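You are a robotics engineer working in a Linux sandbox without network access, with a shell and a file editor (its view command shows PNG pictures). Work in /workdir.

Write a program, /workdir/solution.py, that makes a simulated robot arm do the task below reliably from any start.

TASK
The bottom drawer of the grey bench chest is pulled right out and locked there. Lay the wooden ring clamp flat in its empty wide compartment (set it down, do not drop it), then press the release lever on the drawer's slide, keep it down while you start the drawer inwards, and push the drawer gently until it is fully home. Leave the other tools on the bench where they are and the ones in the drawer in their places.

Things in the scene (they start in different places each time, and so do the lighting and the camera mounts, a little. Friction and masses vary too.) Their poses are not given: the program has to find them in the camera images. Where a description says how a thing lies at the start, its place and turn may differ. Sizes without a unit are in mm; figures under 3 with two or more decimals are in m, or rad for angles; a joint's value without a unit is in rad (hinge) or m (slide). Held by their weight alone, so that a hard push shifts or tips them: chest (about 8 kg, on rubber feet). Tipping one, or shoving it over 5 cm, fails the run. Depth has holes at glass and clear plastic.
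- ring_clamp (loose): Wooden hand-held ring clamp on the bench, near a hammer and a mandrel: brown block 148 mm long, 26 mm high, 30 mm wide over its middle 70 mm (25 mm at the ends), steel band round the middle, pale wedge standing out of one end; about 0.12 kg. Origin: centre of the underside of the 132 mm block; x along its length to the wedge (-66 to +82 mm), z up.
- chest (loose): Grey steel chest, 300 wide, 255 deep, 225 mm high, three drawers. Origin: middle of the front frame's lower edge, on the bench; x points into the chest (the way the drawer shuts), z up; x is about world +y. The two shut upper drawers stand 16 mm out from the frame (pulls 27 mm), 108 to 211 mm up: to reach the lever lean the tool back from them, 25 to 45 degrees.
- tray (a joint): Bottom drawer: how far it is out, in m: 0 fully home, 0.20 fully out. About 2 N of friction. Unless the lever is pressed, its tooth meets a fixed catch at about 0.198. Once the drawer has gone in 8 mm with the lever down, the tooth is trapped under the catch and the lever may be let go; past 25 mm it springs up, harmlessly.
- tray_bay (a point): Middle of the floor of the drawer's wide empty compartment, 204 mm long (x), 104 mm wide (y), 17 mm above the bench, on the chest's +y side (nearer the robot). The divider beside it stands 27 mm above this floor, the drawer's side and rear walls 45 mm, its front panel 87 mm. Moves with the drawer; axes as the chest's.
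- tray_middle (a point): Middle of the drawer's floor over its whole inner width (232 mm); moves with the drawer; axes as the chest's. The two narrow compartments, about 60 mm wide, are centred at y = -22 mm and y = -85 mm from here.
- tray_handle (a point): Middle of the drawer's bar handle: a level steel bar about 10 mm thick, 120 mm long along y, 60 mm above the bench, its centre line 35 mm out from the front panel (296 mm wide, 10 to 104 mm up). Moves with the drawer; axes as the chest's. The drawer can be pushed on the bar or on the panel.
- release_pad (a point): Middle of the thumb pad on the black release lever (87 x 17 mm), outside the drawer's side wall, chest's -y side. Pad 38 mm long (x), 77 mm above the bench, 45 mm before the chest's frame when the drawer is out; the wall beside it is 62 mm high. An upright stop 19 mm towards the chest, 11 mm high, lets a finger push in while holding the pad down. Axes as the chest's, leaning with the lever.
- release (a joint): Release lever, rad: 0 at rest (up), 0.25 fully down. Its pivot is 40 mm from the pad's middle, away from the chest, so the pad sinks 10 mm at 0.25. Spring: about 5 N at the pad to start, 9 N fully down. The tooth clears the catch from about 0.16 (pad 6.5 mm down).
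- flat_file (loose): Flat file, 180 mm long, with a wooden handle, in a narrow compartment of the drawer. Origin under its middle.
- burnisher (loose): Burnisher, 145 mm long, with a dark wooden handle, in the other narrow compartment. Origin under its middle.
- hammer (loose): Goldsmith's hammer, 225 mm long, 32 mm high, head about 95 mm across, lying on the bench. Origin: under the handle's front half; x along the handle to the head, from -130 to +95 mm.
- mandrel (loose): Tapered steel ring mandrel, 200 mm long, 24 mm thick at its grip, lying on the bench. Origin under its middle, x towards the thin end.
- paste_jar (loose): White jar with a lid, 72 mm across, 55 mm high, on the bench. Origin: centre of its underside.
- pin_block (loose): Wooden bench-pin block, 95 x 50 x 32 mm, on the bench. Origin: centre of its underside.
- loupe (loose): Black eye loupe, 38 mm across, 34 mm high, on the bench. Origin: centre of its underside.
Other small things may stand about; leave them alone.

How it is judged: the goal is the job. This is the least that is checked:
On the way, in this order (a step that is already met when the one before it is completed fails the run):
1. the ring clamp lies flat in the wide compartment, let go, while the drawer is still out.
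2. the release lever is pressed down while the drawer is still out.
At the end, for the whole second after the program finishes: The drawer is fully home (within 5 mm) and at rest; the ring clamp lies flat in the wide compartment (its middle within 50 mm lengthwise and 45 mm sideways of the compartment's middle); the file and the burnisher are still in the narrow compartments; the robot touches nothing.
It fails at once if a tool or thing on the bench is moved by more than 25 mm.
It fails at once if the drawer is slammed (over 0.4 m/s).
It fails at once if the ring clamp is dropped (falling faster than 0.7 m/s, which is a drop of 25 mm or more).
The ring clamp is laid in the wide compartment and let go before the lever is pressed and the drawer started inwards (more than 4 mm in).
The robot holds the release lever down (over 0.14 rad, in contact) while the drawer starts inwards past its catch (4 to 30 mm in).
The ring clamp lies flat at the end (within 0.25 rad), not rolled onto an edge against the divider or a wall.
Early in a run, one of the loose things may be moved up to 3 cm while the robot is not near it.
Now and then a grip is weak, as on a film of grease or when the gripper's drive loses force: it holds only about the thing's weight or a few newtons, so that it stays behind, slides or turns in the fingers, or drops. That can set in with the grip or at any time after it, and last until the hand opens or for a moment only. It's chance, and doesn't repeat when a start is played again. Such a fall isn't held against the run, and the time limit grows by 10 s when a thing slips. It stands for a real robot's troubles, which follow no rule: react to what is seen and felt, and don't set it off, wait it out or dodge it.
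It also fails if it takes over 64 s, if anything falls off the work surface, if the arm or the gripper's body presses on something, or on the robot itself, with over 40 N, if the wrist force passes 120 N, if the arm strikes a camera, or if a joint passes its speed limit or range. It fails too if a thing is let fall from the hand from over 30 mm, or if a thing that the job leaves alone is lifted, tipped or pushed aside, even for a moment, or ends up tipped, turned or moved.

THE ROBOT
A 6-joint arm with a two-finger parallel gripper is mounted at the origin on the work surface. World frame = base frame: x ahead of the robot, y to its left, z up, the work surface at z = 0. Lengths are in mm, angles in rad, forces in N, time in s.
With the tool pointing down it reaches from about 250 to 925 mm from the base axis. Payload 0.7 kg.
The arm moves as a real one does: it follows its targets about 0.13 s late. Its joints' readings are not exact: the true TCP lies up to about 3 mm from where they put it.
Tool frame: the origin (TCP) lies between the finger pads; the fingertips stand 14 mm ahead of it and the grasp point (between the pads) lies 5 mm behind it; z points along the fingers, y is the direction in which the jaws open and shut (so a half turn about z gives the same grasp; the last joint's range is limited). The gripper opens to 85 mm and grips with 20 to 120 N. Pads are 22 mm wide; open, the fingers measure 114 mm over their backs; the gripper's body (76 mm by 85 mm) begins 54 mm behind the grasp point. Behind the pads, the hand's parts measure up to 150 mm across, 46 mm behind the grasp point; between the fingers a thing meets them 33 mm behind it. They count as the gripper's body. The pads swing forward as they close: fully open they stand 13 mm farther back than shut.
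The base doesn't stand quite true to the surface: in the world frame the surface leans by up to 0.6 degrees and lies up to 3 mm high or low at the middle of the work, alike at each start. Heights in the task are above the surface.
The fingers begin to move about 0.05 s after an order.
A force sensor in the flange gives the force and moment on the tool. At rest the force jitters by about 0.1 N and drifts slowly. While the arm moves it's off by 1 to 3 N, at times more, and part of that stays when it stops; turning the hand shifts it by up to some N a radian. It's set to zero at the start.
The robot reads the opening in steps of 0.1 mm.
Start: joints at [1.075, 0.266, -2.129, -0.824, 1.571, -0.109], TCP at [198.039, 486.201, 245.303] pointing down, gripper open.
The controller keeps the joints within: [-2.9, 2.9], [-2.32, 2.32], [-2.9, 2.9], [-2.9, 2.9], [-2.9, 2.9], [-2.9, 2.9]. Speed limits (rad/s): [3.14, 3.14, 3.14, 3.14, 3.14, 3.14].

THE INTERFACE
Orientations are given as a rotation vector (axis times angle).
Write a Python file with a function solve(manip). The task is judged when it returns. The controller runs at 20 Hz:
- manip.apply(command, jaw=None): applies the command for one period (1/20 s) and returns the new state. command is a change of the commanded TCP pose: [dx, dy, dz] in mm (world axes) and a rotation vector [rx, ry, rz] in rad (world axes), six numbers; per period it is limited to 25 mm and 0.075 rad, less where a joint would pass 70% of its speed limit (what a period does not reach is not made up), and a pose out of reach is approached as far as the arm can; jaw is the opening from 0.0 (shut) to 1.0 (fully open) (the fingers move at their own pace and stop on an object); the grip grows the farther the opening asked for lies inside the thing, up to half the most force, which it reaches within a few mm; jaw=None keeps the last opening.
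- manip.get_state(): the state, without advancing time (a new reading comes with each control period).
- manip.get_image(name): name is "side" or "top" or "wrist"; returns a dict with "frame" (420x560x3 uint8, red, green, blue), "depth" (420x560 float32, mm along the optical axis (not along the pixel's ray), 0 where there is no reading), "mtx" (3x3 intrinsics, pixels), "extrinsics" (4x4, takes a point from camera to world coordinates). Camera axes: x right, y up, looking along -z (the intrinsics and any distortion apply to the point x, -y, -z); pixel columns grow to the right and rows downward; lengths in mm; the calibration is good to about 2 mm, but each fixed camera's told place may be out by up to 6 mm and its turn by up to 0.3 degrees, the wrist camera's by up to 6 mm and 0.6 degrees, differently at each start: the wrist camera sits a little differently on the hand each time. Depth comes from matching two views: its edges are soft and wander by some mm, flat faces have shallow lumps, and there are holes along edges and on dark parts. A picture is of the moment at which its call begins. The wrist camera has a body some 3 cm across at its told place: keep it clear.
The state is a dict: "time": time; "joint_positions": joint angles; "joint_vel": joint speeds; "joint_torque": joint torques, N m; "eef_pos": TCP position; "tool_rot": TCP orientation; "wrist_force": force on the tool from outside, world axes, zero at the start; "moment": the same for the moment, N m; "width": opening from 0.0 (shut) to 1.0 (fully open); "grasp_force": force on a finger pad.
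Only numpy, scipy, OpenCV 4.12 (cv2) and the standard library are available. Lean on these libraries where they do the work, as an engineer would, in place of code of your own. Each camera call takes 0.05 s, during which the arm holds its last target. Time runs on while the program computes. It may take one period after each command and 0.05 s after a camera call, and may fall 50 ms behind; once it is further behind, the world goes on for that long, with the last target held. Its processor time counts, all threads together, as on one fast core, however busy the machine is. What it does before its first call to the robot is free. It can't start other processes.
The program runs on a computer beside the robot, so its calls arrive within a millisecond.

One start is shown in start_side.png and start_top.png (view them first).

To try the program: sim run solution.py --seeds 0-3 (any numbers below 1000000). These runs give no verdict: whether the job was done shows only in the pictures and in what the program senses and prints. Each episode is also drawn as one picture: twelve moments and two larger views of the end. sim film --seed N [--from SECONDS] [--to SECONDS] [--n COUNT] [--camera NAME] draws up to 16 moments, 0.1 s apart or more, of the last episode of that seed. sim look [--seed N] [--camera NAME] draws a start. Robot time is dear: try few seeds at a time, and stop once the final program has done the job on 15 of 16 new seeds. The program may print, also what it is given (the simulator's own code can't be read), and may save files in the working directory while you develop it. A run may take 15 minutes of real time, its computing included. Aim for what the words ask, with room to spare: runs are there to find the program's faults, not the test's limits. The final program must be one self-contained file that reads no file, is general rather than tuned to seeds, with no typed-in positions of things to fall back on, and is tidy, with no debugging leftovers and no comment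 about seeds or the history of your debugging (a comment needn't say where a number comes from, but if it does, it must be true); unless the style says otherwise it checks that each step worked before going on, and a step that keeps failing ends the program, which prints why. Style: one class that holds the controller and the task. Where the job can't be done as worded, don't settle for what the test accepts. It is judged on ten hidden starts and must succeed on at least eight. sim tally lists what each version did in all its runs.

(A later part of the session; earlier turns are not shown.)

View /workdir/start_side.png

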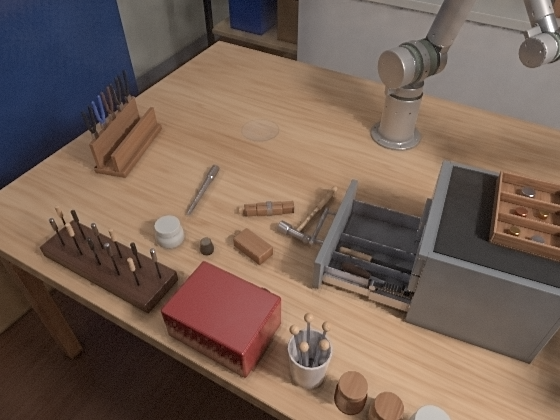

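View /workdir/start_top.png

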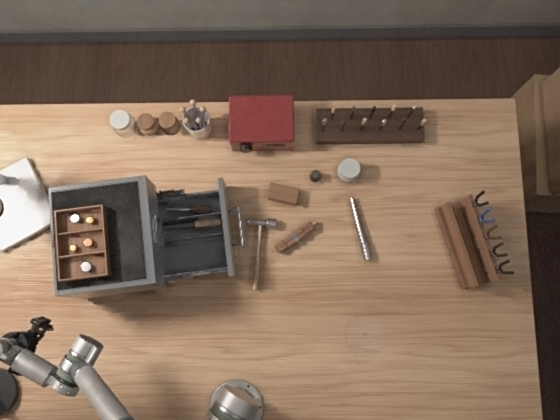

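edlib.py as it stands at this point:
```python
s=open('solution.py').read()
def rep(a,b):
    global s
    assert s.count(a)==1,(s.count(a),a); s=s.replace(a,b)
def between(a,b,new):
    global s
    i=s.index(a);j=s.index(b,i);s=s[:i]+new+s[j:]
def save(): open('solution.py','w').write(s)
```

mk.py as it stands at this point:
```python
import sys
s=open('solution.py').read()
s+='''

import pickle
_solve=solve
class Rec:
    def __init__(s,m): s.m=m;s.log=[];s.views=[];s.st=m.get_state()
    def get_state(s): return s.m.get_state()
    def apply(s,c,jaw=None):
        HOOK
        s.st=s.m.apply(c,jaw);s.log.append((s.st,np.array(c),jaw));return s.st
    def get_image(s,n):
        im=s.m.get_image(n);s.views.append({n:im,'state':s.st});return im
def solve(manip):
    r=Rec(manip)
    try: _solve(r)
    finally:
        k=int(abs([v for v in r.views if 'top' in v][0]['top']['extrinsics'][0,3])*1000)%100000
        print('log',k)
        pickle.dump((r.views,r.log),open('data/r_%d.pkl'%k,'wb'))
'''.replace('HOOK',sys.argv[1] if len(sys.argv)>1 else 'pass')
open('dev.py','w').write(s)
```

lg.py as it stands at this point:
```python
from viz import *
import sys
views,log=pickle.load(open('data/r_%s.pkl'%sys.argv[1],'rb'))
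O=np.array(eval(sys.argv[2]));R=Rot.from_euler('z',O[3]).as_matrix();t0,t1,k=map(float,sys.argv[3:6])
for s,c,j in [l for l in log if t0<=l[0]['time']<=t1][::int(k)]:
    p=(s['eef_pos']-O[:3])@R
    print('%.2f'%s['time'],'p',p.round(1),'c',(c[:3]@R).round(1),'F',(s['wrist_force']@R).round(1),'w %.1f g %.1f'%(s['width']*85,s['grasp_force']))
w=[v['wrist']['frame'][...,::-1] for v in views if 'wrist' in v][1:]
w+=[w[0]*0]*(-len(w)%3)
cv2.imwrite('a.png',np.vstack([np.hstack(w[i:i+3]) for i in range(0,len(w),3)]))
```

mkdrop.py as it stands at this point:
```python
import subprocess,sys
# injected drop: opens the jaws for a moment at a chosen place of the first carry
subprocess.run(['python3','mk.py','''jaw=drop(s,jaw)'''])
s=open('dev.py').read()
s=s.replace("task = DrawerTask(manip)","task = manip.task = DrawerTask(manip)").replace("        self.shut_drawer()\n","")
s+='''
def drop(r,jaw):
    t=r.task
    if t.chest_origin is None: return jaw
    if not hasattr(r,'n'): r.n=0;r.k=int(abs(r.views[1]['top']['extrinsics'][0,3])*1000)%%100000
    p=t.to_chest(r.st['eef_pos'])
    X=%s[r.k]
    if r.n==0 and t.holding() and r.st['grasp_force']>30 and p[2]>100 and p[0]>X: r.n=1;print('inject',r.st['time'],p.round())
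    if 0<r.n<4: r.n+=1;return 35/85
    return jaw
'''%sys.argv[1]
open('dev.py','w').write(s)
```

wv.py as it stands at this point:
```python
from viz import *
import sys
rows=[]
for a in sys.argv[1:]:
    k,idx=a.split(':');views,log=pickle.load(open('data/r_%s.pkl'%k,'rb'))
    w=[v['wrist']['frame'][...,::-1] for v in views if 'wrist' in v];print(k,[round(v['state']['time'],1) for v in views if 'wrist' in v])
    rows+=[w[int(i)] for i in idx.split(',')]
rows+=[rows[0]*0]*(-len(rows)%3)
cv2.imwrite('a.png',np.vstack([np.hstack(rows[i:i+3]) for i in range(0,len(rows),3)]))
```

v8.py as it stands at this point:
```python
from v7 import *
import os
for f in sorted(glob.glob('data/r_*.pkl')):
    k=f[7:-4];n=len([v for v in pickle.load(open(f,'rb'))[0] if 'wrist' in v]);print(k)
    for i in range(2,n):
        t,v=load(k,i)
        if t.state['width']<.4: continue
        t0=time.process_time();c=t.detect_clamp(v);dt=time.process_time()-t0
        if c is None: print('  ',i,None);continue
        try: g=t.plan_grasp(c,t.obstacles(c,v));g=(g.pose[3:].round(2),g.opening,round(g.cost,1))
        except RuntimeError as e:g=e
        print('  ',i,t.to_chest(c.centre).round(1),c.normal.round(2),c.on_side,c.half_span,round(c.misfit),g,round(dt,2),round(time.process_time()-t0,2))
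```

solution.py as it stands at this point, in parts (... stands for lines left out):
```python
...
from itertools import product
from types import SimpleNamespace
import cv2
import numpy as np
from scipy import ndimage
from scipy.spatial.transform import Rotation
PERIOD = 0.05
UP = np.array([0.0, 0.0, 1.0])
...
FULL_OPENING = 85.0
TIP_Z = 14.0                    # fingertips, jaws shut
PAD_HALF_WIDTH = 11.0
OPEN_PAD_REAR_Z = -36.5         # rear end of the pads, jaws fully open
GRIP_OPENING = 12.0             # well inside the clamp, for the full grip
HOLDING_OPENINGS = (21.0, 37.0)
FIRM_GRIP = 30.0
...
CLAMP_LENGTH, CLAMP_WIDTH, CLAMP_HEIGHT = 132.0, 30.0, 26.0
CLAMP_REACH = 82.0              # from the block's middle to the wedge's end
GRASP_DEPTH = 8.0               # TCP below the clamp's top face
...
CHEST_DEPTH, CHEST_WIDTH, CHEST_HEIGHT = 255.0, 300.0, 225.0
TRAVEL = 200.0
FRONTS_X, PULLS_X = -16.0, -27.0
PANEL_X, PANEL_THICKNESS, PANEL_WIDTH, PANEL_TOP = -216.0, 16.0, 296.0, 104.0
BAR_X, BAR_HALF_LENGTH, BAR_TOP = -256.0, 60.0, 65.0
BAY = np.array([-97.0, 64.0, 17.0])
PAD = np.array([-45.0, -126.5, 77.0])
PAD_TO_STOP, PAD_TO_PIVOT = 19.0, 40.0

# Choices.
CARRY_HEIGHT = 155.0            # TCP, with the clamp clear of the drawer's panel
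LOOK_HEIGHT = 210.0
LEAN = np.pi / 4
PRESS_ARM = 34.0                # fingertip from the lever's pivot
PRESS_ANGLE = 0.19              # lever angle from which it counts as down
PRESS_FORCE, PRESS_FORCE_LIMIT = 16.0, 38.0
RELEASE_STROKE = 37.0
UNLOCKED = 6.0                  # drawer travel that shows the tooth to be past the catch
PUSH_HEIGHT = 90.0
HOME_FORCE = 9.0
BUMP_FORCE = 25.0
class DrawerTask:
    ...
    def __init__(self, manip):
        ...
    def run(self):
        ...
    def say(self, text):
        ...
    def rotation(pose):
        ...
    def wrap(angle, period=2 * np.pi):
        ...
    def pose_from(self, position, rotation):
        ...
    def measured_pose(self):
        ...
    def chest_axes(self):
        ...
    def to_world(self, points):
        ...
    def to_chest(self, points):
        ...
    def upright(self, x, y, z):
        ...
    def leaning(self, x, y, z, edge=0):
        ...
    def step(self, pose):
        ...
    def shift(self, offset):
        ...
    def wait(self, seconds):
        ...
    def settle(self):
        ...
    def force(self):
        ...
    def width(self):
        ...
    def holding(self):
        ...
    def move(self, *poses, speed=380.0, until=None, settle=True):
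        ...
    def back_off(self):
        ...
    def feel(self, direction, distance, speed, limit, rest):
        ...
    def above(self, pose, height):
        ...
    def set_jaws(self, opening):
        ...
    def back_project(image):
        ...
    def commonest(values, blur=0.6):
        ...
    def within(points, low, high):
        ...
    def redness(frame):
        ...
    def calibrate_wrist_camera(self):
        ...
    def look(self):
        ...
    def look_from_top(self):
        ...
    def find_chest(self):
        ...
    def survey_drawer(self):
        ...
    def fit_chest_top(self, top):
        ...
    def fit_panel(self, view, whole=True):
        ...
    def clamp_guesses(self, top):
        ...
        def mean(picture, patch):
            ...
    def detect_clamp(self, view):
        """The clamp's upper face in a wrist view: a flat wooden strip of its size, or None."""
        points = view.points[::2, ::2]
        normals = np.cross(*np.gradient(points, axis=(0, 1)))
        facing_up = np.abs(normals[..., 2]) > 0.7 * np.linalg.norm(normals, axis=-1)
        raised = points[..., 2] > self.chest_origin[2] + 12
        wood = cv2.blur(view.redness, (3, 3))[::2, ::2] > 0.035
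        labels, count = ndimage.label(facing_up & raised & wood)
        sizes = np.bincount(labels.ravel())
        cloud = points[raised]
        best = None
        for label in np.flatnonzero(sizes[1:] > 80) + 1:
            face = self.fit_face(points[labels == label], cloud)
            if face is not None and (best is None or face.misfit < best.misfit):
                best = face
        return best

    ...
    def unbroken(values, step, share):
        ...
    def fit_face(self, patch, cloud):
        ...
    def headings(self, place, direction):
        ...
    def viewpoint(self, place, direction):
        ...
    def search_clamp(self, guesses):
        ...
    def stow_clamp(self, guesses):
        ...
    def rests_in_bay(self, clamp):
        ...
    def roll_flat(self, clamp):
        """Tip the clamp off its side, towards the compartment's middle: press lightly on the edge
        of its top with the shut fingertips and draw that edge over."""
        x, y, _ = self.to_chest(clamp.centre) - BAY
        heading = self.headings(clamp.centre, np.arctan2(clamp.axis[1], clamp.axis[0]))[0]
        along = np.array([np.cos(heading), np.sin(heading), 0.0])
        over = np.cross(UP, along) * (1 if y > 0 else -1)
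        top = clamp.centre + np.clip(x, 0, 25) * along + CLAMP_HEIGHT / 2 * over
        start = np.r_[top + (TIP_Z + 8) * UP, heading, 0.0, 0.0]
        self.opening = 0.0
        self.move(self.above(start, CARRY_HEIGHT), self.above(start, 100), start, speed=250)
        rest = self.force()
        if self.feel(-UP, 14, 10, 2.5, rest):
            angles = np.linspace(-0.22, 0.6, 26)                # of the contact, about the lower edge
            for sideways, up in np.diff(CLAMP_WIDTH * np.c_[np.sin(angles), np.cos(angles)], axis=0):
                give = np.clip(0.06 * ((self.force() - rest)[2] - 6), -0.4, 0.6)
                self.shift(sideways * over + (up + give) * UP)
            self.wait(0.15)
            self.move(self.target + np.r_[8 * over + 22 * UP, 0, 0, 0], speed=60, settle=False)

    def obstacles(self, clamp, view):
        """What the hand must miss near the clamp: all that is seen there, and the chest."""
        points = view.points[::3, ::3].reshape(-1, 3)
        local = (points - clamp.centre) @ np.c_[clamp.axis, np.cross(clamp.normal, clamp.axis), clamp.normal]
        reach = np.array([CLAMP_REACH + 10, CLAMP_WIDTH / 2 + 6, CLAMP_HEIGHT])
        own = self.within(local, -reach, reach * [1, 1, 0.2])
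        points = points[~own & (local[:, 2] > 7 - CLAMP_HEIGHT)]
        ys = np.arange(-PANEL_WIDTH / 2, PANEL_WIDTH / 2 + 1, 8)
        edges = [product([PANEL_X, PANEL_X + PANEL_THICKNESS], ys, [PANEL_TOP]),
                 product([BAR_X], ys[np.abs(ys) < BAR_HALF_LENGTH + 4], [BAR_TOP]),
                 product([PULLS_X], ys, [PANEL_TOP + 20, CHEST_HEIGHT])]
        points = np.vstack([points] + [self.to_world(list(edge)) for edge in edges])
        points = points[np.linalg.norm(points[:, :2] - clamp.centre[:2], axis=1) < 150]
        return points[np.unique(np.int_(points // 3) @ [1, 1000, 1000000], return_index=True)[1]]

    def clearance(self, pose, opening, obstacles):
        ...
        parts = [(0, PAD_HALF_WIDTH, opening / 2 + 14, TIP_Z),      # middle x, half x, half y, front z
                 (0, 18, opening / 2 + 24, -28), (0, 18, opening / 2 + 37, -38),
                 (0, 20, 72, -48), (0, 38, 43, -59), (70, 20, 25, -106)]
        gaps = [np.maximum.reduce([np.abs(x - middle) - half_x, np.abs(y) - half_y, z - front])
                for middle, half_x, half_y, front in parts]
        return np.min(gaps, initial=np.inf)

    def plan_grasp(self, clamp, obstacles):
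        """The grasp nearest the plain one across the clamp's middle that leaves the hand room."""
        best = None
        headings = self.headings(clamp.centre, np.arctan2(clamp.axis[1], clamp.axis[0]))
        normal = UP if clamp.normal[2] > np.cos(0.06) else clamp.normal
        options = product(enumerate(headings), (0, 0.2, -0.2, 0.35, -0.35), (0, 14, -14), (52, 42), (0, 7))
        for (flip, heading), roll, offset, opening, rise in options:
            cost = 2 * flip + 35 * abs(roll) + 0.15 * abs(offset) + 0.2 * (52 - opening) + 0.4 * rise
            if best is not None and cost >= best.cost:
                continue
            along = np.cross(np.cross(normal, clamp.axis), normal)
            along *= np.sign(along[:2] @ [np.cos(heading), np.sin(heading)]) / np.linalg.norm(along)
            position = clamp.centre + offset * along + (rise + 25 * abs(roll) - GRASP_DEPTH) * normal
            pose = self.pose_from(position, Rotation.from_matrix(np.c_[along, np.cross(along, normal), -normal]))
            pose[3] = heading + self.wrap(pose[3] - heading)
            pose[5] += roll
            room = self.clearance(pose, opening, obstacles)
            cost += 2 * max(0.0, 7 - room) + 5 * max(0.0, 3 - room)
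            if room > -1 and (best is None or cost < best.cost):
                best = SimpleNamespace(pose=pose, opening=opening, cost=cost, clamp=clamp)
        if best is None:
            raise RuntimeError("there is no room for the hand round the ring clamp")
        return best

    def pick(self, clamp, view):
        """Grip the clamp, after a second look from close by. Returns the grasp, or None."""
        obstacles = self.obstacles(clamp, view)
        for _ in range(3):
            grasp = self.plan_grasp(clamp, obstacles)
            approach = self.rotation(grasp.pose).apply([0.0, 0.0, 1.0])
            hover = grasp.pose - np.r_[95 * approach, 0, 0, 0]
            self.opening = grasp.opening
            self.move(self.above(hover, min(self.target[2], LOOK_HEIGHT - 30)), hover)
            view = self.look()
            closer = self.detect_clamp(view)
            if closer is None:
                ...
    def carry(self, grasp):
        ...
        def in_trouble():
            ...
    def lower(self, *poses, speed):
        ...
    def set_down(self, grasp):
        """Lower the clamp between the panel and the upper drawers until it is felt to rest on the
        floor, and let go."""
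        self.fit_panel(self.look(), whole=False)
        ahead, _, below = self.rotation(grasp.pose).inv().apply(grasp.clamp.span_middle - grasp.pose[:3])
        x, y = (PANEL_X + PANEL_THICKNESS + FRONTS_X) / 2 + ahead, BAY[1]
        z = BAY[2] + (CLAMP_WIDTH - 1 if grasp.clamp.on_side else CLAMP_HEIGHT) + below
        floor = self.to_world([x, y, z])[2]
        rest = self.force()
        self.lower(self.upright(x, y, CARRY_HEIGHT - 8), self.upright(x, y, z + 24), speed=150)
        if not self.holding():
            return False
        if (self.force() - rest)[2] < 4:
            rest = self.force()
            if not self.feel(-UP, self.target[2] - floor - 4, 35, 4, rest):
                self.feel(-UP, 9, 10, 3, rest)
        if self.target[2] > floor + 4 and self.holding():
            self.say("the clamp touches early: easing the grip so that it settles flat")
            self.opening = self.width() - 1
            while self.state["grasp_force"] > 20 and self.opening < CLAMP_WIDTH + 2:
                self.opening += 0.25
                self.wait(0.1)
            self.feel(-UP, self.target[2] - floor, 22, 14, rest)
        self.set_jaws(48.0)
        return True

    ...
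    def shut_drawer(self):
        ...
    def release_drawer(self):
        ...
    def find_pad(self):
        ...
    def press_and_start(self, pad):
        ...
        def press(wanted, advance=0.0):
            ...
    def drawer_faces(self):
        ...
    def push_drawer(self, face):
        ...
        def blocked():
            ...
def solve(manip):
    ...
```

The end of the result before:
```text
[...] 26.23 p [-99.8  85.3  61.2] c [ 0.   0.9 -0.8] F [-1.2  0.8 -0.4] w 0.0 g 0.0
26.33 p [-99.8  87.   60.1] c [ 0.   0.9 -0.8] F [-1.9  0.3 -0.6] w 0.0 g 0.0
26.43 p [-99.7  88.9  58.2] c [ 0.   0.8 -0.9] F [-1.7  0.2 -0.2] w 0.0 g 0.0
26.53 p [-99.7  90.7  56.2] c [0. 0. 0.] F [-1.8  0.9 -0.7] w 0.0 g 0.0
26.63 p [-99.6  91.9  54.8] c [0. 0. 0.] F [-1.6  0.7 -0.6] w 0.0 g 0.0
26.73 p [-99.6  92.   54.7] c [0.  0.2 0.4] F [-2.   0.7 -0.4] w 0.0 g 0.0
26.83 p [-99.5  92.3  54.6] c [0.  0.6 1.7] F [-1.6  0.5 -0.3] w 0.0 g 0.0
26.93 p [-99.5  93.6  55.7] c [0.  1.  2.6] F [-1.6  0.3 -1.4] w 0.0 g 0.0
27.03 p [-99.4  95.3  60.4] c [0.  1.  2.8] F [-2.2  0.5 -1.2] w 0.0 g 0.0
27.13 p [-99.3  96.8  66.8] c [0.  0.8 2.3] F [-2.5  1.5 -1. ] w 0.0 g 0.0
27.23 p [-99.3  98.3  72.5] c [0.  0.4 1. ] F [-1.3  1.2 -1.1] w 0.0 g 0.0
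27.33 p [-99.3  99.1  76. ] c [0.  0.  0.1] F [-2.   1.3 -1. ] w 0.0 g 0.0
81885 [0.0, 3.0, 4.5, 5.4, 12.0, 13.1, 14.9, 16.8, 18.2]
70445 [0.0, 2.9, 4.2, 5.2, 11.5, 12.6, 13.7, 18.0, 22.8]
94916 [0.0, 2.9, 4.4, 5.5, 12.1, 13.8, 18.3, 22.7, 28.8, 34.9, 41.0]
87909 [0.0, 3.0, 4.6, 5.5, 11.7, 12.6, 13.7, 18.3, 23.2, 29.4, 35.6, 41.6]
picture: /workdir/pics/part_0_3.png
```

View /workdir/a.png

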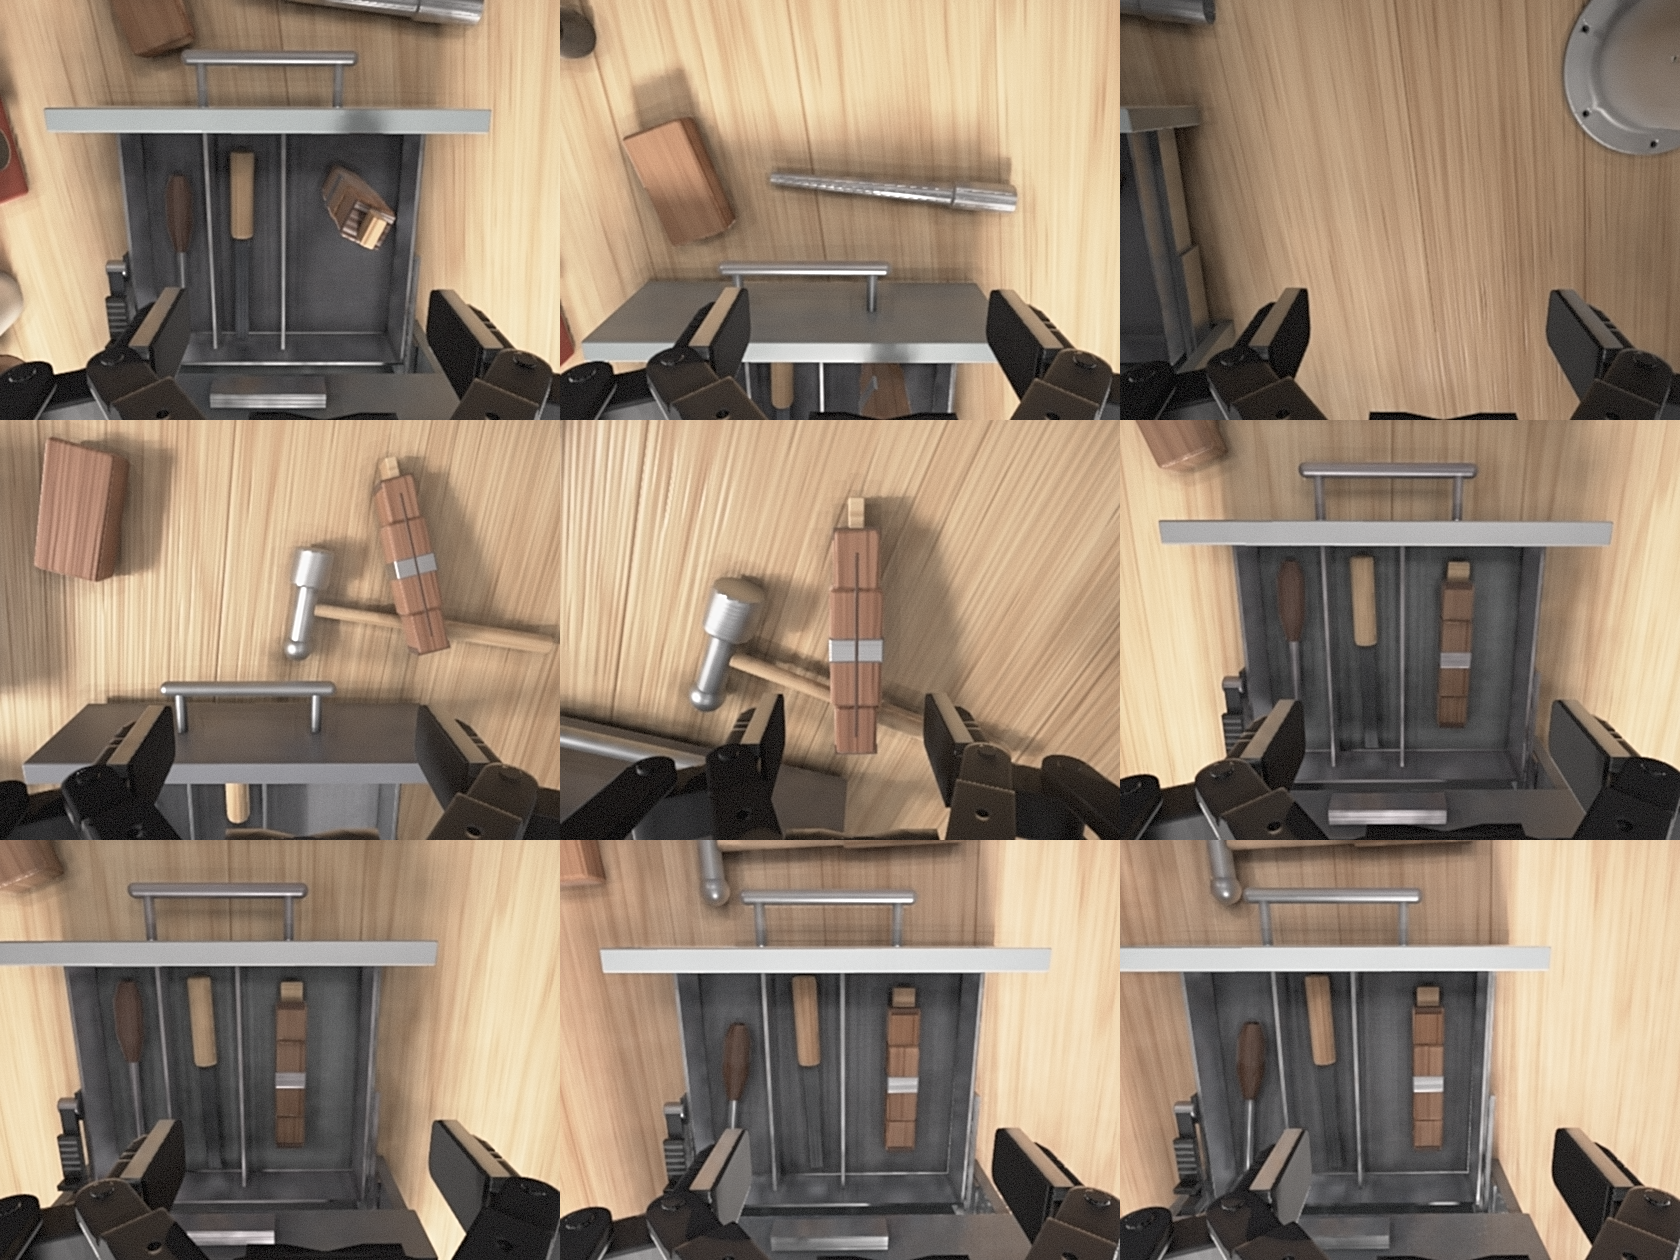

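```bash
cd /workdir; python3 - <<'E'
from edlib import *
rep("+ CLAMP_HEIGHT / 2 * over","+ (CLAMP_HEIGHT / 2 - 2) * over")
rep("angles = np.linspace(-0.22, 0.6, 26)                #","angles = np.linspace(-0.15, 0.8, 34)                #")
rep("give = np.clip(0.06 * ((self.force() - rest)[2] - 6), -0.4, 0.6)","give = np.clip(0.06 * ((self.force() - rest)[2] - 12), -0.5, 0.6)")
rep("self.shift(sideways * over + (up + give) * UP)","self.shift(sideways * over + max(up + give, lowest - self.target[2]) * UP)")
rep("            angles = np.linspace(-0.15","            lowest = self.target[2] - 14\n            angles = np.linspace(-0.15")
save()
E
python3 mk.py; cat >> dev.py <<'E'
def test(self):
    global CLAMP_WIDTH,CLAMP_HEIGHT
    for i in range(5):
        c,v=self.search_clamp([(self.to_world(BAY),0)])
        self.say(f"{self.to_chest(c.centre).round(1)} {c.on_side}")
        if i==4:break
        if not c.on_side: CLAMP_WIDTH,CLAMP_HEIGHT=26.,30.
        self.roll_flat(c)
        CLAMP_WIDTH,CLAMP_HEIGHT=30.,26.
DrawerTask.shut_drawer=test
E
sim run dev.py --seeds 3
```

```text
seed 3: ran (42.48 s, 0.08 s of it while the program computed)
  peaks (forces smoothed over 0.04 s; joint_speed as a share of its limit): {'wrist_N': 31.11, 'joint_speed': 0.5}
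  printed:
      2.9 s  chest at [523.3 147.6   2.4], yaw 1.582
      4.4 s  clamp at [-333.5  -78.3   25.6] in the chest frame
     13.3 s  clamp set down
     15.6 s  [-99.7  61.8  42.1] False
     22.1 s  [-99.   77.5  42.1] False
     28.5 s  [-97.9  65.6  44.9] True
     34.7 s  [-98.   56.5  42.1] False
     41.1 s  [-98.7  58.4  42.1] False
     41.1 s  done
    log 94916
seed 3 drawn, picture: /workdir/pics/film_31_3.png
1 run
```

```bash
cd /workdir; python3 lg.py 94916 "[523.3,147.6,2.4,1.582]" 30.6 33.6 2; echo;python3 lg.py 94916 "[523.3,147.6,2.4,1.582]" 17.8 20.6 2; sim film --seed 3 --from 31 --to 33.6 --n 12 --camera wrist
```

```text
30.63 p [-97.4  56.9  62.5] c [ 0.   0.  -0.5] F [-1.8  0.9 -0.3] w 0.0 g 0.0
30.73 p [-97.4  56.9  61.5] c [ 0.   0.  -0.5] F [-1.8  0.6  0.3] w 0.0 g 0.0
30.83 p [-97.4  56.9  60.5] c [ 0.   0.  -0.5] F [-1.6  1.2  0.5] w 0.0 g 0.0
30.93 p [-97.4  56.5  59.9] c [ 0.   0.  -0.5] F [-1.7  1.7  5.8] w 0.0 g 2.8
31.03 p [-97.4  56.2  59.8] c [-0.  -0.9 -0.1] F [-1.4  2.2  9.1] w 0.0 g 4.5
31.13 p [-97.4  56.3  59.7] c [-0.  -0.9 -0.1] F [-2.   1.9 14.4] w -0.0 g 7.1
31.23 p [-97.4  55.4  59.7] c [-0.  -0.9  0.2] F [-1.8  2.6 16.3] w -0.0 g 8.2
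31.33 p [-97.5  53.6  59.7] c [-0.  -0.9  0.2] F [-1.5  1.2 15.9] w -0.0 g 8.3
31.43 p [-97.5  51.9  59.6] c [-0.  -0.9  0.1] F [-0.9  0.7 14.8] w -0.0 g 7.5
31.53 p [-97.4  50.4  59.6] c [-0.  -0.9 -0.1] F [-2.   0.7 12.2] w -0.0 g 6.4
31.63 p [-97.5  48.9  59.5] c [-0.  -0.8 -0.2] F [-2.6  0.2  9.7] w -0.0 g 5.0
31.73 p [-97.5  47.5  59.5] c [-0.  -0.8 -0.5] F [-2.9  0.6  6.2] w -0.0 g 3.3
31.83 p [-97.5  46.1  59.5] c [-0.  -0.8 -0.8] F [-2.5  1.2  1.9] w -0.0 g 1.4
31.93 p [-97.5  43.7  58.9] c [-0.  -0.8 -0.8] F [-2.7  0.4  1.9] w -0.0 g 1.8
32.03 p [-97.5  40.9  57.6] c [-0.  -0.8 -0.9] F [-2.2 -0.4  3.5] w -0.0 g 1.8
32.13 p [-97.4  39.9  55.2] c [-0.  -0.8 -0.9] F [-2.5  0.5  0.9] w -0.0 g 0.5
32.23 p [-97.4  38.5  53. ] c [-0.  -0.7 -1. ] F [-1.9  0.8 -0.5] w -0.0 g 0.3
32.33 p [-97.4  37.1  50.9] c [-0.  -0.7 -1. ] F [-2.5  1.  -0.8] w -0.0 g 0.2
32.43 p [-97.5  35.7  48.9] c [-0.  -0.7 -1. ] F [-1.9  1.2 -0.4] w -0.0 g 0.1
32.53 p [-97.5  33.9  47.2] c [-0.  -0.6  0. ] F [-2.3  1.6 -0.7] w -0.0 g 0.1
32.63 p [-97.5  32.4  46. ] c [-0.  -0.6  0. ] F [-2.   1.1 -0.3] w -0.0 g 0.0
32.73 p [-97.6  30.7  46.4] c [0. 0. 0.] F [-1.5  0.9 -0.1] w 0.0 g 0.0
32.83 p [-97.6  30.2  46.6] c [-0.  -0.   0.1] F [-1.7  1.2 -0.2] w 0.0 g 0.0
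32.93 p [-97.6  30.1  46.6] c [-0.  -0.4  1. ] F [-1.9  0.7 -0. ] w 0.0 g 0.0
33.03 p [-97.6  30.6  45.8] c [-0.  -0.8  2.3] F [-1.2  1.3 -1. ] w 0.0 g 0.0
33.13 p [-97.6  29.9  48.4] c [-0.  -1.   2.8] F [-2.   1.9 -0.5] w 0.0 g 0.0
33.23 p [-97.6  27.4  54.6] c [-0.  -1.   2.6] F [-2.   0.8 -1.1] w 0.0 g 0.0
33.33 p [-97.7  24.9  61.2] c [-0.  -0.6  1.7] F [-3.4  1.2  0.2] w 0.0 g 0.0
33.43 p [-97.7  23.   66.1] c [-0.  -0.2  0.4] F [-2.2  1.1 -1. ] w 0.0 g 0.0
33.53 p [-97.8  22.3  68.3] c [0.  0.  0.6] F [-2.2  0.9 -0.6] w 0.0 g 0.0

17.83 p [-99.2  74.9  59.7] c [ 0.   0.  -0.5] F [-1.2  0.9 -0.3] w 0.0 g 0.0
17.93 p [-99.2  74.9  58.8] c [ 0.   0.  -0.5] F [-1.5  0.7 -0.3] w 0.0 g 0.0
18.03 p [-99.2  75.   57.8] c [ 0.   0.  -0.5] F [-2.3  1.2 -0.1] w 0.0 g 0.0
18.13 p [-99.2  75.   56.7] c [ 0.   0.  -0.5] F [-2.5  0.7  0.1] w 0.0 g 0.0
18.23 p [-99.2  74.8  55.9] c [ 0.   0.  -0.5] F [-2.6  2.3  5.9] w 0.0 g 2.9
18.33 p [-99.2  74.5  55.8] c [-0.   0.7 -0. ] F [-1.9  2.8  8.7] w 0.0 g 4.4
18.43 p [-99.2  74.6  55.8] c [-0.   0.7 -0.1] F [-2.3 -1.1  7.3] w 0.0 g 3.7
18.53 p [-99.2  75.6  55.9] c [-0.   0.7 -0.4] F [-2.2 -0.8  4.1] w 0.0 g 2.5
18.63 p [-99.2  77.4  55.9] c [-0.   0.7 -0.5] F [-1.7 -0.4  2.6] w 0.0 g 1.6
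18.73 p [-99.1  78.4  55.9] c [-0.   0.7 -0.5] F [-1.5 -1.4  6.6] w 0.0 g 3.7
18.83 p [-99.1  78.6  55.8] c [-0.   0.7 -0.3] F [-2.1 -2.7 11.4] w 0.0 g 6.0
18.93 p [-99.1  79.1  55.8] c [-0.   0.7 -0.1] F [-2.6 -3.6 13.7] w 0.0 g 7.0
19.03 p [-99.1  80.1  55.8] c [-0.   0.7  0. ] F [-2.1 -3.2 12.8] w 0.0 g 6.2
19.13 p [-99.   81.5  55.8] c [-0.   0.7 -0.1] F [-2.  -3.7 14.9] w 0.0 g 7.8
19.23 p [-99.   82.6  55.8] c [-0.   0.7 -0. ] F [-2.7 -3.3 13.5] w 0.0 g 6.7
19.33 p [-98.9  84.   55.8] c [-0.   0.7 -0. ] F [-2.6 -4.  17.8] w 0.0 g 8.8
19.43 p [-98.9  85.1  55.8] c [-0.   0.7 -0. ] F [-2.5 -3.8 18.7] w 0.0 g 9.4
19.53 p [-98.8  86.4  55.8] c [-0.   0.6 -0.1] F [-2.6 -4.4 17.8] w 0.0 g 9.2
19.63 p [-98.8  87.6  55.8] c [-0.   0.6 -0.2] F [-2.5 -4.7 16.9] w 0.0 g 8.7
19.73 p [-98.8  88.4  55.9] c [-0.   0.6 -0.1] F [-2.7 -5.3 18.9] w 0.0 g 9.4
19.83 p [-98.8  89.1  56. ] c [-0.   0.6 -0. ] F [-3.3 -6.1 20.3] w 0.0 g 10.1
19.93 p [-98.8  90.   56.2] c [-0.   0.5  0. ] F [-3. -5. 22.] w 0.0 g 10.6
20.03 p [-98.8  90.8  56.3] c [0. 0. 0.] F [-2.9 -4.5 23. ] w 0.0 g 11.1
20.13 p [-98.7  91.2  56.4] c [-0.   0.   0.1] F [-3.3 -4.5 22.7] w 0.0 g 11.1
20.23 p [-98.8  91.3  56.4] c [-0.   0.4  1. ] F [-3.4 -4.4 24. ] w 0.0 g 11.6
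20.33 p [-98.8  91.8  56.5] c [-0.   0.8  2.3] F [-3.3 -3.5 21.5] w 0.0 g 10.4
20.43 p [-98.7  95.9  57.3] c [-0.   1.   2.8] F [-4.5 -0.9 10.6] w 0.0 g 5.3
20.53 p [-98.5 101.9  59.2] c [-0.   1.   2.6] F [-2.5  0.8 -0.6] w 0.0 g 0.0
picture: /workdir/pics/part_1_3.png
```

```bash
cd /workdir; python3 - <<'E'
from edlib import *
rep("(CLAMP_HEIGHT / 2 - 2) * over","(CLAMP_HEIGHT / 2 - 1) * over")
rep("lowest = self.target[2] - 14","lowest = self.target[2] - 12")
save()
E
sed -i 's/.replace("        self.shut_drawer()\\n","")//' mkdrop.py; python3 mkdrop.py "{87909:-310,70445:-265,81885:-300,94916:-215}"; sim run dev.py --seeds 0-3; sim tally | tail -2
```

```text
seed 0: ran (54.78 s, 0.07 s of it while the program computed)
  peaks (forces smoothed over 0.04 s; joint_speed as a share of its limit): {'wrist_N': 26.26, 'joint_speed': 0.62}
  printed:
      3.0 s  chest at [513.4 203.9   2.3], yaw 1.527
      4.6 s  clamp at [-393.1   11.    25.8] in the chest frame
    inject 9.375 [-308.   45.  155.]
     10.0 s  the grip has failed
     12.6 s  clamp at [-379.3   47.4   37.1] in the chest frame, on its side
     21.3 s  clamp set down
     22.9 s  clamp at [-100.4   60.8   44.9] in the chest frame, on its side
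     29.5 s  clamp at [-100.1   71.6   45.5] in the chest frame, on its side
     42.0 s  lever pressed 6.5 mm down
     46.7 s  drawer 169.1 mm out
     53.4 s  drawer -0.3 mm out
     53.4 s  done
    log 87909
seed 1: ran (21.77 s, 0.12 s of it while the program computed)
  peaks (forces smoothed over 0.04 s; joint_speed as a share of its limit): {'wrist_N': 11.23, 'joint_speed': 0.37}
  printed:
      2.8 s  chest at [495.2 199.5   1.9], yaw 1.682
      4.1 s  clamp at [-427.7   10.    25.5] in the chest frame
    inject 9.05 [-263.   61.  156.]
     13.5 s  clamp set down
     20.4 s  stopped: the ring clamp cannot be found
    log 70445
seed 2: ran (49.5 s, 0.05 s of it while the program computed)
  peaks (forces smoothed over 0.04 s; joint_speed as a share of its limit): {'wrist_N': 29.71, 'joint_speed': 0.6}
  printed:
      3.0 s  chest at [578.  181.1   2.3], yaw 1.439
      4.5 s  clamp at [-448.3   22.4   25.4] in the chest frame
    inject 9.2 [-288.   57.  156.]
     10.0 s  the grip has failed
     12.8 s  clamp at [-269.6   77.7   86.4] in the chest frame, on its side
     22.4 s  clamp set down
     23.9 s  clamp at [-99.2  63.8  45.1] in the chest frame, on its side
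     36.8 s  lever pressed 6.5 mm down
     41.4 s  drawer 169.7 mm out
     48.1 s  drawer -0.2 mm out
     48.1 s  done
    log 81885
seed 3: ran (30.79 s, 0.09 s of it while the program computed)
  peaks (forces smoothed over 0.04 s; joint_speed as a share of its limit): {'wrist_N': 26.25, 'joint_speed': 0.63}
  printed:
      2.9 s  chest at [524.  147.7   2.4], yaw 1.578
      4.4 s  clamp at [-333.4  -79.7   25.6] in the chest frame
    inject 9.6917 [-212.   64.  156.]
     10.2 s  the grip has failed
     18.1 s  lever pressed 7.1 mm down
     22.7 s  drawer 169.2 mm out
     29.4 s  drawer 0.0 mm out
     29.4 s  done
    log 94916
seed 0 drawn, picture: /workdir/pics/film_35_0.png
seed 1 drawn, picture: /workdir/pics/film_35_1.png
seed 2 drawn, picture: /workdir/pics/film_35_2.png
seed 3 drawn, picture: /workdir/pics/film_35_3.png
4 run
version 11, dev.py: 4 runs, on seeds 0-3; peak wrist force 30 N, highest fall 48 mm, largest shift of a thing to be left alone 6 mm
The program as it stands hasn't run.
```

```bash
cd /workdir; python3 lg.py 70445 "[495.2,199.5,1.9,1.682]" 9 13.6 4; python3 wv.py 70445:4,5,6 87909:-4,-2 81885:5,-4,-2 94916:-2
```

View /workdir/a.png

```text
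9.00 p [-274.9   58.3  155.8] c [12.6  1.4  0. ] F [ 3.7  4.8 -2.4] w 28.6 g 62.4
9.20 p [-224.7   63.4  156.1] c [12.8  0.   0. ] F [4.7 2.9 1.4] w 34.9 g 0.0
9.40 p [-176.1   62.   157.6] c [10.7  0.   0. ] F [-2.7  4.2  5.9] w 23.4 g 59.0
9.60 p [-138.    61.7  157.9] c [0.5 0.  0. ] F [0.  5.5 6.8] w 23.4 g 58.7
9.80 p [-131.9   61.9  157.8] c [0. 0. 0.] F [-0.6  4.6  6.1] w 23.4 g 58.7
10.05 p [-130.5   61.8  157.9] c [ 4.5  0.2 -1.2] F [-0.6  3.   5.6] w 23.4 g 58.6
10.25 p [-113.8   61.8  154.4] c [ 2.7  0.1 -5.3] F [1.1 3.1 6.4] w 23.2 g 58.7
10.45 p [-102.1   61.7  133.8] c [ 0.   0.  -7.3] F [5.2 3.9 7.5] w 23.2 g 58.5
10.65 p [-101.1   61.5  104.4] c [ 0.   0.  -7.3] F [6.8 3.8 6.5] w 23.1 g 58.4
10.85 p [-101.1   62.1   75.7] c [ 0.   0.  -2.7] F [7.5 4.8 5.4] w 22.7 g 58.4
11.05 p [-100.6   63.5   62.7] c [0. 0. 0.] F [6.5 4.  4. ] w 22.4 g 58.5
11.25 p [-99.5  64.2  61. ] c [ 0.   0.  -1.7] F [6.  3.8 3.7] w 22.4 g 58.5
11.45 p [-99.1  64.7  55.7] c [ 0.   0.  -1.7] F [5.9 3.7 3.4] w 22.4 g 58.5
11.65 p [-99.   65.3  48.2] c [ 0.   0.  -1.7] F [5.6 4.2 2.6] w 22.3 g 58.5
11.85 p [-99.   65.4  41.6] c [0. 0. 0.] F [6.  4.5 3.4] w 22.2 g 58.5
12.05 p [-99.   65.6  39.2] c [ 0.   0.  -0.5] F [6.1 3.9 2.6] w 22.2 g 58.5
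12.25 p [-99.   65.5  37.8] c [ 0.   0.  -0.5] F [6.8 4.  2.6] w 22.2 g 58.5
12.45 p [-99.   65.7  35.6] c [ 0.   0.  -0.5] F [6.5 4.2 3. ] w 22.2 g 58.5
12.65 p [-99.   65.9  33.5] c [ 0.   0.  -0.5] F [7.3 4.1 3.2] w 22.2 g 58.5
12.85 p [-99.   66.1  31.5] c [ 0.   0.  -0.5] F [7.  3.7 2.4] w 22.2 g 58.5
13.05 p [-99.   66.1  30.6] c [0.4 0.9 0.5] F [6.5 7.6 7.6] w 22.0 g 62.7
13.25 p [-99.   66.1  30.6] c [0. 0. 0.] F [4.6 4.2 0.4] w 42.7 g 0.0
13.45 p [-98.8  65.9  30.7] c [0. 0. 0.] F [4.4 4.1 0.6] w 48.0 g 0.0
70445 [0.0, 2.8, 4.1, 5.1, 9.8, 15.3, 16.3, 17.7, 19.0, 20.4]
87909 [0.0, 3.0, 4.6, 5.5, 11.7, 12.6, 13.7, 18.2, 22.9, 29.5, 36.0, 39.5, 46.7, 53.4]
81885 [0.0, 3.0, 4.5, 5.3, 11.7, 12.8, 14.2, 19.3, 23.9, 30.6, 34.0, 41.4, 48.1]
94916 [0.0, 2.9, 4.4, 5.4, 12.1, 15.5, 22.7, 29.4]
```

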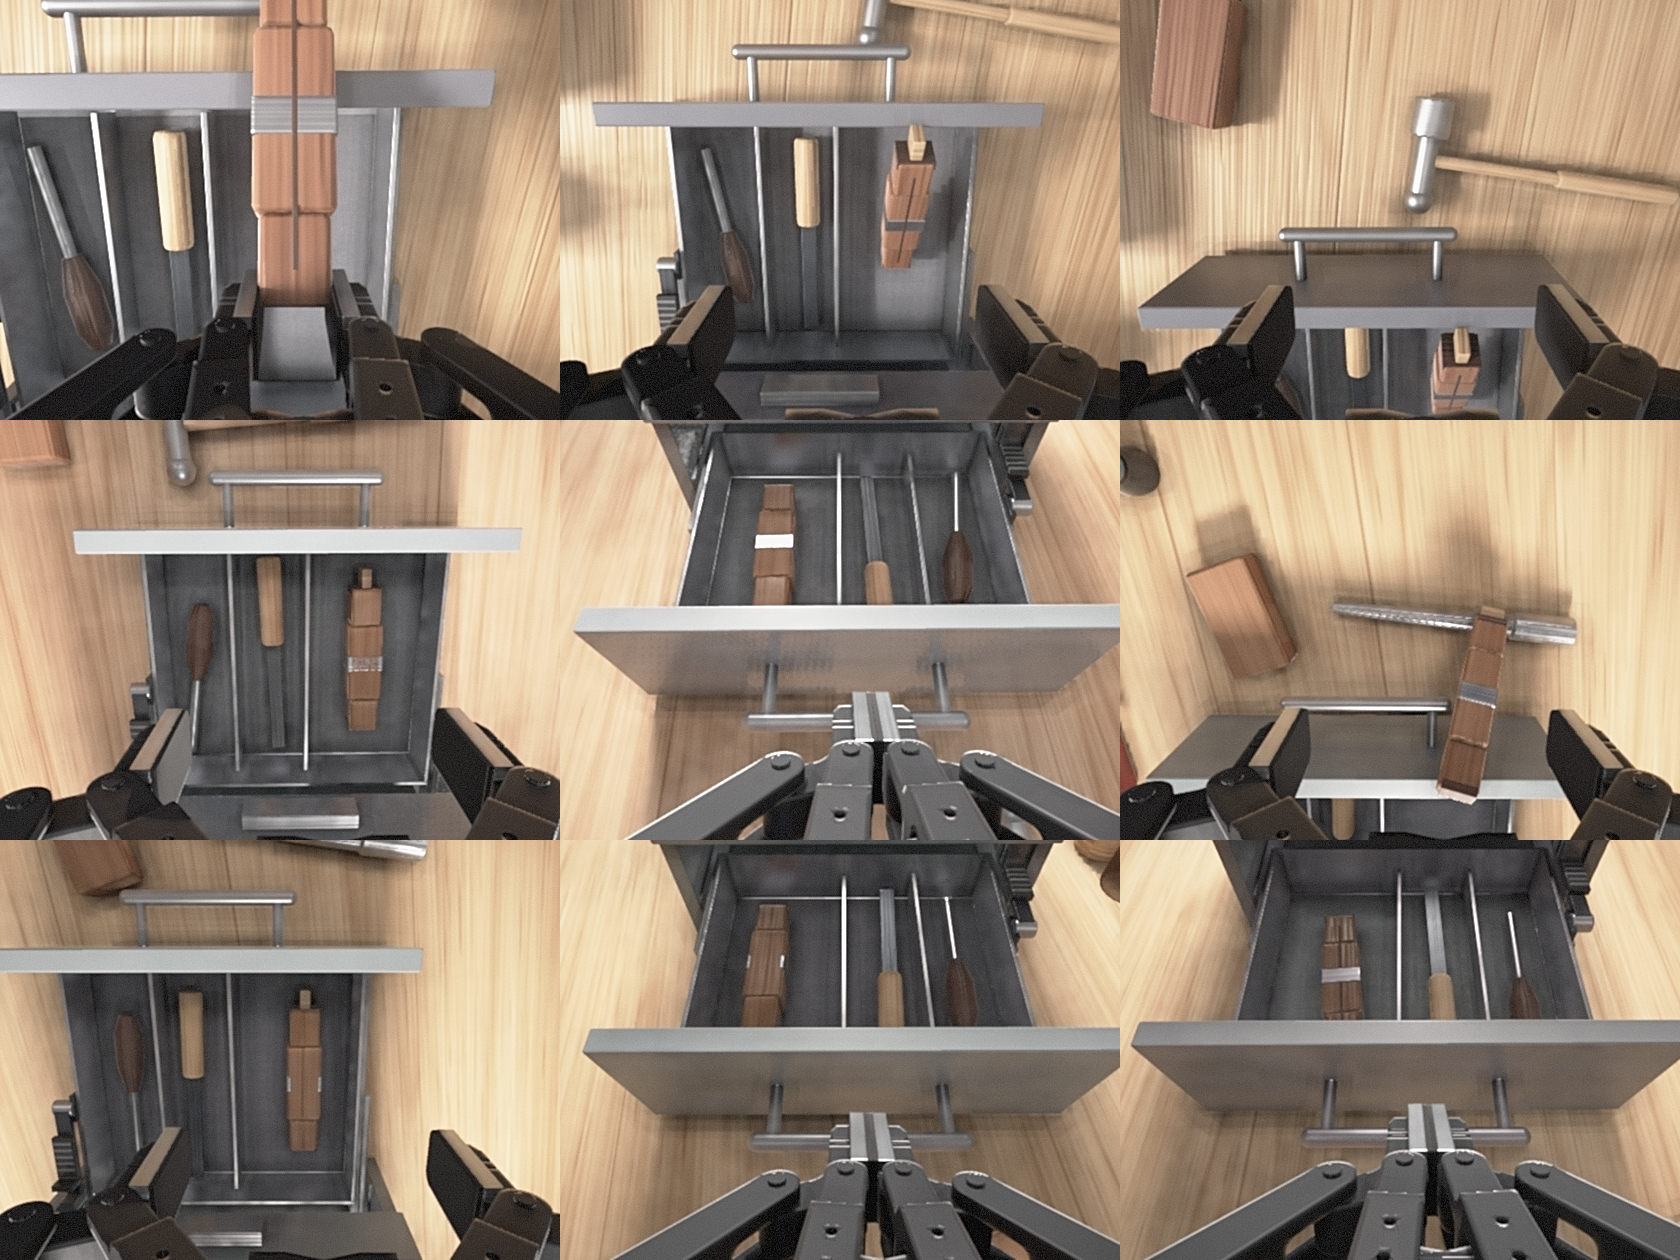

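```bash
cd /workdir; python3 - <<'E'
from edlib import *
rep("> 0.7 * np.linalg.norm(normals","> 0.45 * np.linalg.norm(normals")
between("    def plan_grasp","    def pick",'''    def plan_grasp(self, clamp, obstacles):
        """The grasp nearest the plain one across the clamp's middle that leaves the hand room."""
        best = None
        headings = self.headings(clamp.centre, np.arctan2(clamp.axis[1], clamp.axis[0]))
        tilted = clamp.normal[2] < np.cos(0.06)
        normal = clamp.normal if tilted else UP
        options = product(enumerate(headings), (1.0, 0.5, 0.0) if tilted else (1.0,),
                          (0, 0.2, -0.2, 0.35, -0.35), (0, 14, -14), (52, 42), (0, 7))
        for (flip, heading), lean_share, roll, offset, opening, rise in options:
            cost = (2 * flip + 8 * (1 - lean_share) + 35 * abs(roll) + 0.15 * abs(offset)
                    + 0.2 * (52 - opening) + 0.4 * rise)
            if best is not None and cost >= best.cost:
                continue
            along = np.cross(np.cross(normal, clamp.axis), normal)
            along *= np.sign(along[:2] @ [np.cos(heading), np.sin(heading)]) / np.linalg.norm(along)
            depth = GRASP_DEPTH - rise - 25 * abs(roll)
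            pose = self.pose_from(clamp.centre + offset * along - depth * normal,
                                  Rotation.from_matrix(np.c_[along, np.cross(along, normal), -normal]))
            pose[3:] = heading + self.wrap(pose[3] - heading), lean_share * pose[4], pose[5] + roll
            if np.linalg.norm(pose[4:]) > MOST_TILT:
                continue
            room = self.clearance(pose, opening, obstacles)
            cost += 2 * max(0.0, 7 - room) + 5 * max(0.0, 3 - room)
            if room > -1 and (best is None or cost < best.cost):
                best = SimpleNamespace(pose=pose, opening=opening, cost=cost, clamp=clamp, depth=depth,
                                       ahead=(clamp.span_middle - pose[:3]) @ along)
        if best is None:
            raise RuntimeError("there is no room for the hand round the ring clamp")
        return best

''')
rep("LEAN = np.pi / 4","MOST_TILT = 0.75                # of the hand, to pick up a clamp that leans on something\nLEAN = np.pi / 4")
between("        ahead, _, below =","        floor = self",'''        x, y = (PANEL_X + PANEL_THICKNESS + FRONTS_X) / 2 + grasp.ahead, BAY[1]
        z = BAY[2] + (CLAMP_WIDTH - 1 if grasp.clamp.on_side else CLAMP_HEIGHT) - grasp.depth
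''')
rep("product([PULLS_X], ys, [PANEL_TOP + 20, CHEST_HEIGHT])]","product([PULLS_X], ys, np.linspace(PANEL_TOP + 10, CHEST_HEIGHT, 5))]")
rep("clamp.centre[:2], axis=1) < 150]","clamp.centre[:2], axis=1) < 170]")
save()
E
python3 v8.py | cut -c1-150| awk '/^[0-9]/{k=$1} {if (k==70445||k==81885||k==87909||k==97339||$0~/None|room|True/) print}'
python3 mk.py; cat >> dev.py <<'E'
_pg=DrawerTask.plan_grasp
def pg(self,c,o):
    g=_pg(self,c,o)
    if self.state['time']<8: g.pose[4]=0.35 if self.chest_yaw>1.6 else -0.35; g.pose[2]+=3; g.depth-=3
    return g
DrawerTask.plan_grasp=pg
DrawerTask.shut_drawer=lambda s:None
E
sim run dev.py --seeds 1-2; sim tally | tail -2
```

```text
70445
   2 [-427.7   10.    25.5] [-0.02  0.01  1.  ] False 74.0 20 (array([-2.37, -0.  ,  0.  ]), 52, 0.0) 0.04 0.04
   3 [-427.9   10.8   25.2] [-0.01 -0.    1.  ] False 74.0 23 (array([-2.37, -0.  ,  0.  ]), 52, 0.0) 0.02 0.03
   5 None
   6 None
   7 None
   8 [-131.3   65.    81.8] [-0.08  0.56  0.82] False 74.0 26 (array([-1.46,  0.3 ,  0.02]), 52, 4.0) 0.07 0.12
   9 None
81885
   2 [-448.3   22.4   25.4] [-0.  0.  1.] False 74.0 19 (array([-1.49, -0.  ,  0.  ]), 52, 0.0) 0.03 0.03
   3 [-445.9   22.4   25.1] [ 0. -0.  1.] False 74.0 19 (array([-1.49, -0.  ,  0.  ]), 52, 0.0) 0.03 0.03
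   4 None
   5 [-269.5   78.3   86. ] [-0.1  -0.71  0.69] True 74.0 27 (array([-2.08, -0.38, -0.26]), 52, 6.1) 0.04 0.07
   6 [-273.7   80.3   82.1] [-0.09 -0.72  0.69] True 74.0 27 (array([-2.08, -0.39, -0.28]), 52, 6.1) 0.07 0.1
   8 [-98.5  63.3  45.1] [ 0.01 -0.01  1.  ] True 74.0 25 (array([-1.7, -0. ,  0. ]), 42, 2.0) 0.07 0.08
   9 [-99.8  73.2  42.4] [ 0.01 -0.01  1.  ] False 74.0 22 (array([-1.7, -0. ,  0. ]), 42, 4.8) 0.05 0.06
87909
   2 [-393.1   11.    25.8] [-0.01  0.01  1.  ] False 74.0 20 (array([-2.92, -0.  , -0.  ]), 52, 0.0) 0.04 0.04
   3 [-392.8   11.3   25.4] [-0.01  0.    1.  ] False 74.0 17 (array([-2.92, -0.  ,  0.  ]), 52, 0.0) 0.03 0.03
   4 None
   5 [-379.3   47.4   37.1] [ 0.01 -0.17  0.98] True 74.0 23 (array([-1.27, -0.17,  0.04]), 52, 0.0) 0.04 0.05
   6 [-380.4   48.7   36.7] [ 0.02 -0.18  0.98] True 74.0 23 (array([-1.26, -0.18,  0.04]), 52, 0.0) 0.04 0.04
   8 [-99.6  61.9  45. ] [ 0.   -0.01  1.  ] True 74.0 22 (array([-1.6, -0. ,  0. ]), 52, np.float64(1.3)) 0.06 0.07
   9 [-99.3  72.7  45.6] [ 0.01 -0.01  1.  ] True 74.0 28 (array([-1.6, -0. ,  0. ]), 42, 4.8) 0.05 0.07
   10 [-100.    61.3   41.7] [ 0.   -0.01  1.  ] False 74.0 19 (array([-1.59, -0.  ,  0.  ]), 42, 2.0) 0.06 0.06
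97339
   2 [-513.3   -2.9   24.9] [-0.01  0.01  1.  ] False 74.0 21 (array([-2.74, -0.  ,  0.2 ]), 42, 9.0) 0.03 0.06
   3 [-512.1   -2.3   24.6] [-0.01  0.01  1.  ] False 74.0 17 (array([-2.74, -0.  ,  0.2 ]), 42, np.float64(9.5)) 0.03 0.05
   4 [-525.5   -7.1   24.8] [-0.01  0.01  1.  ] False 74.0 18 (array([-2.73, -0.  ,  0.2 ]), 42, np.float64(19.4)) 0.02 0.1
   5 [-524.9   -6.    24.7] [-0.01  0.02  1.  ] False 74.0 21 (array([-2.74, -0.  ,  0.35]), 42, np.float64(26.4)) 0.03 0.11
   7 [-97.6  63.2  41.8] [ 0.01 -0.    1.  ] False 74.0 18 (array([-1.46, -0.  ,  0.  ]), 42, 2.0) 0.06 0.06
seed 1: ran (17.06 s, 0.11 s of it while the program computed)
  peaks (forces smoothed over 0.04 s; joint_speed as a share of its limit): {'wrist_N': 10.42, 'joint_speed': 0.37}
  printed:
      2.9 s  chest at [494.6 199.8   2. ], yaw 1.684
      4.2 s  clamp at [-428.2   10.8   25.4] in the chest frame
     11.7 s  the clamp touches early: easing the grip so that it settles flat
     14.0 s  clamp set down
     15.7 s  done
    log 70445
seed 2: ran (17.37 s, 0.12 s of it while the program computed)
  peaks (forces smoothed over 0.04 s; joint_speed as a share of its limit): {'wrist_N': 14.64, 'joint_speed': 0.33}
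  printed:
      3.1 s  chest at [577.7 181.1   2.4], yaw 1.440
      4.5 s  clamp at [-447.7   22.4   25.3] in the chest frame
     12.0 s  the clamp touches early: easing the grip so that it settles flat
     14.3 s  clamp set down
     16.0 s  done
    log 81885
seed 1 drawn, picture: /workdir/pics/film_37_1.png
seed 2 drawn, picture: /workdir/pics/film_37_2.png
2 run
version 12, dev.py: 2 runs, on seeds 1-2; peak wrist force 15 N, highest fall 0 mm, largest shift of a thing to be left alone 0 mm
The program as it stands hasn't run.
```

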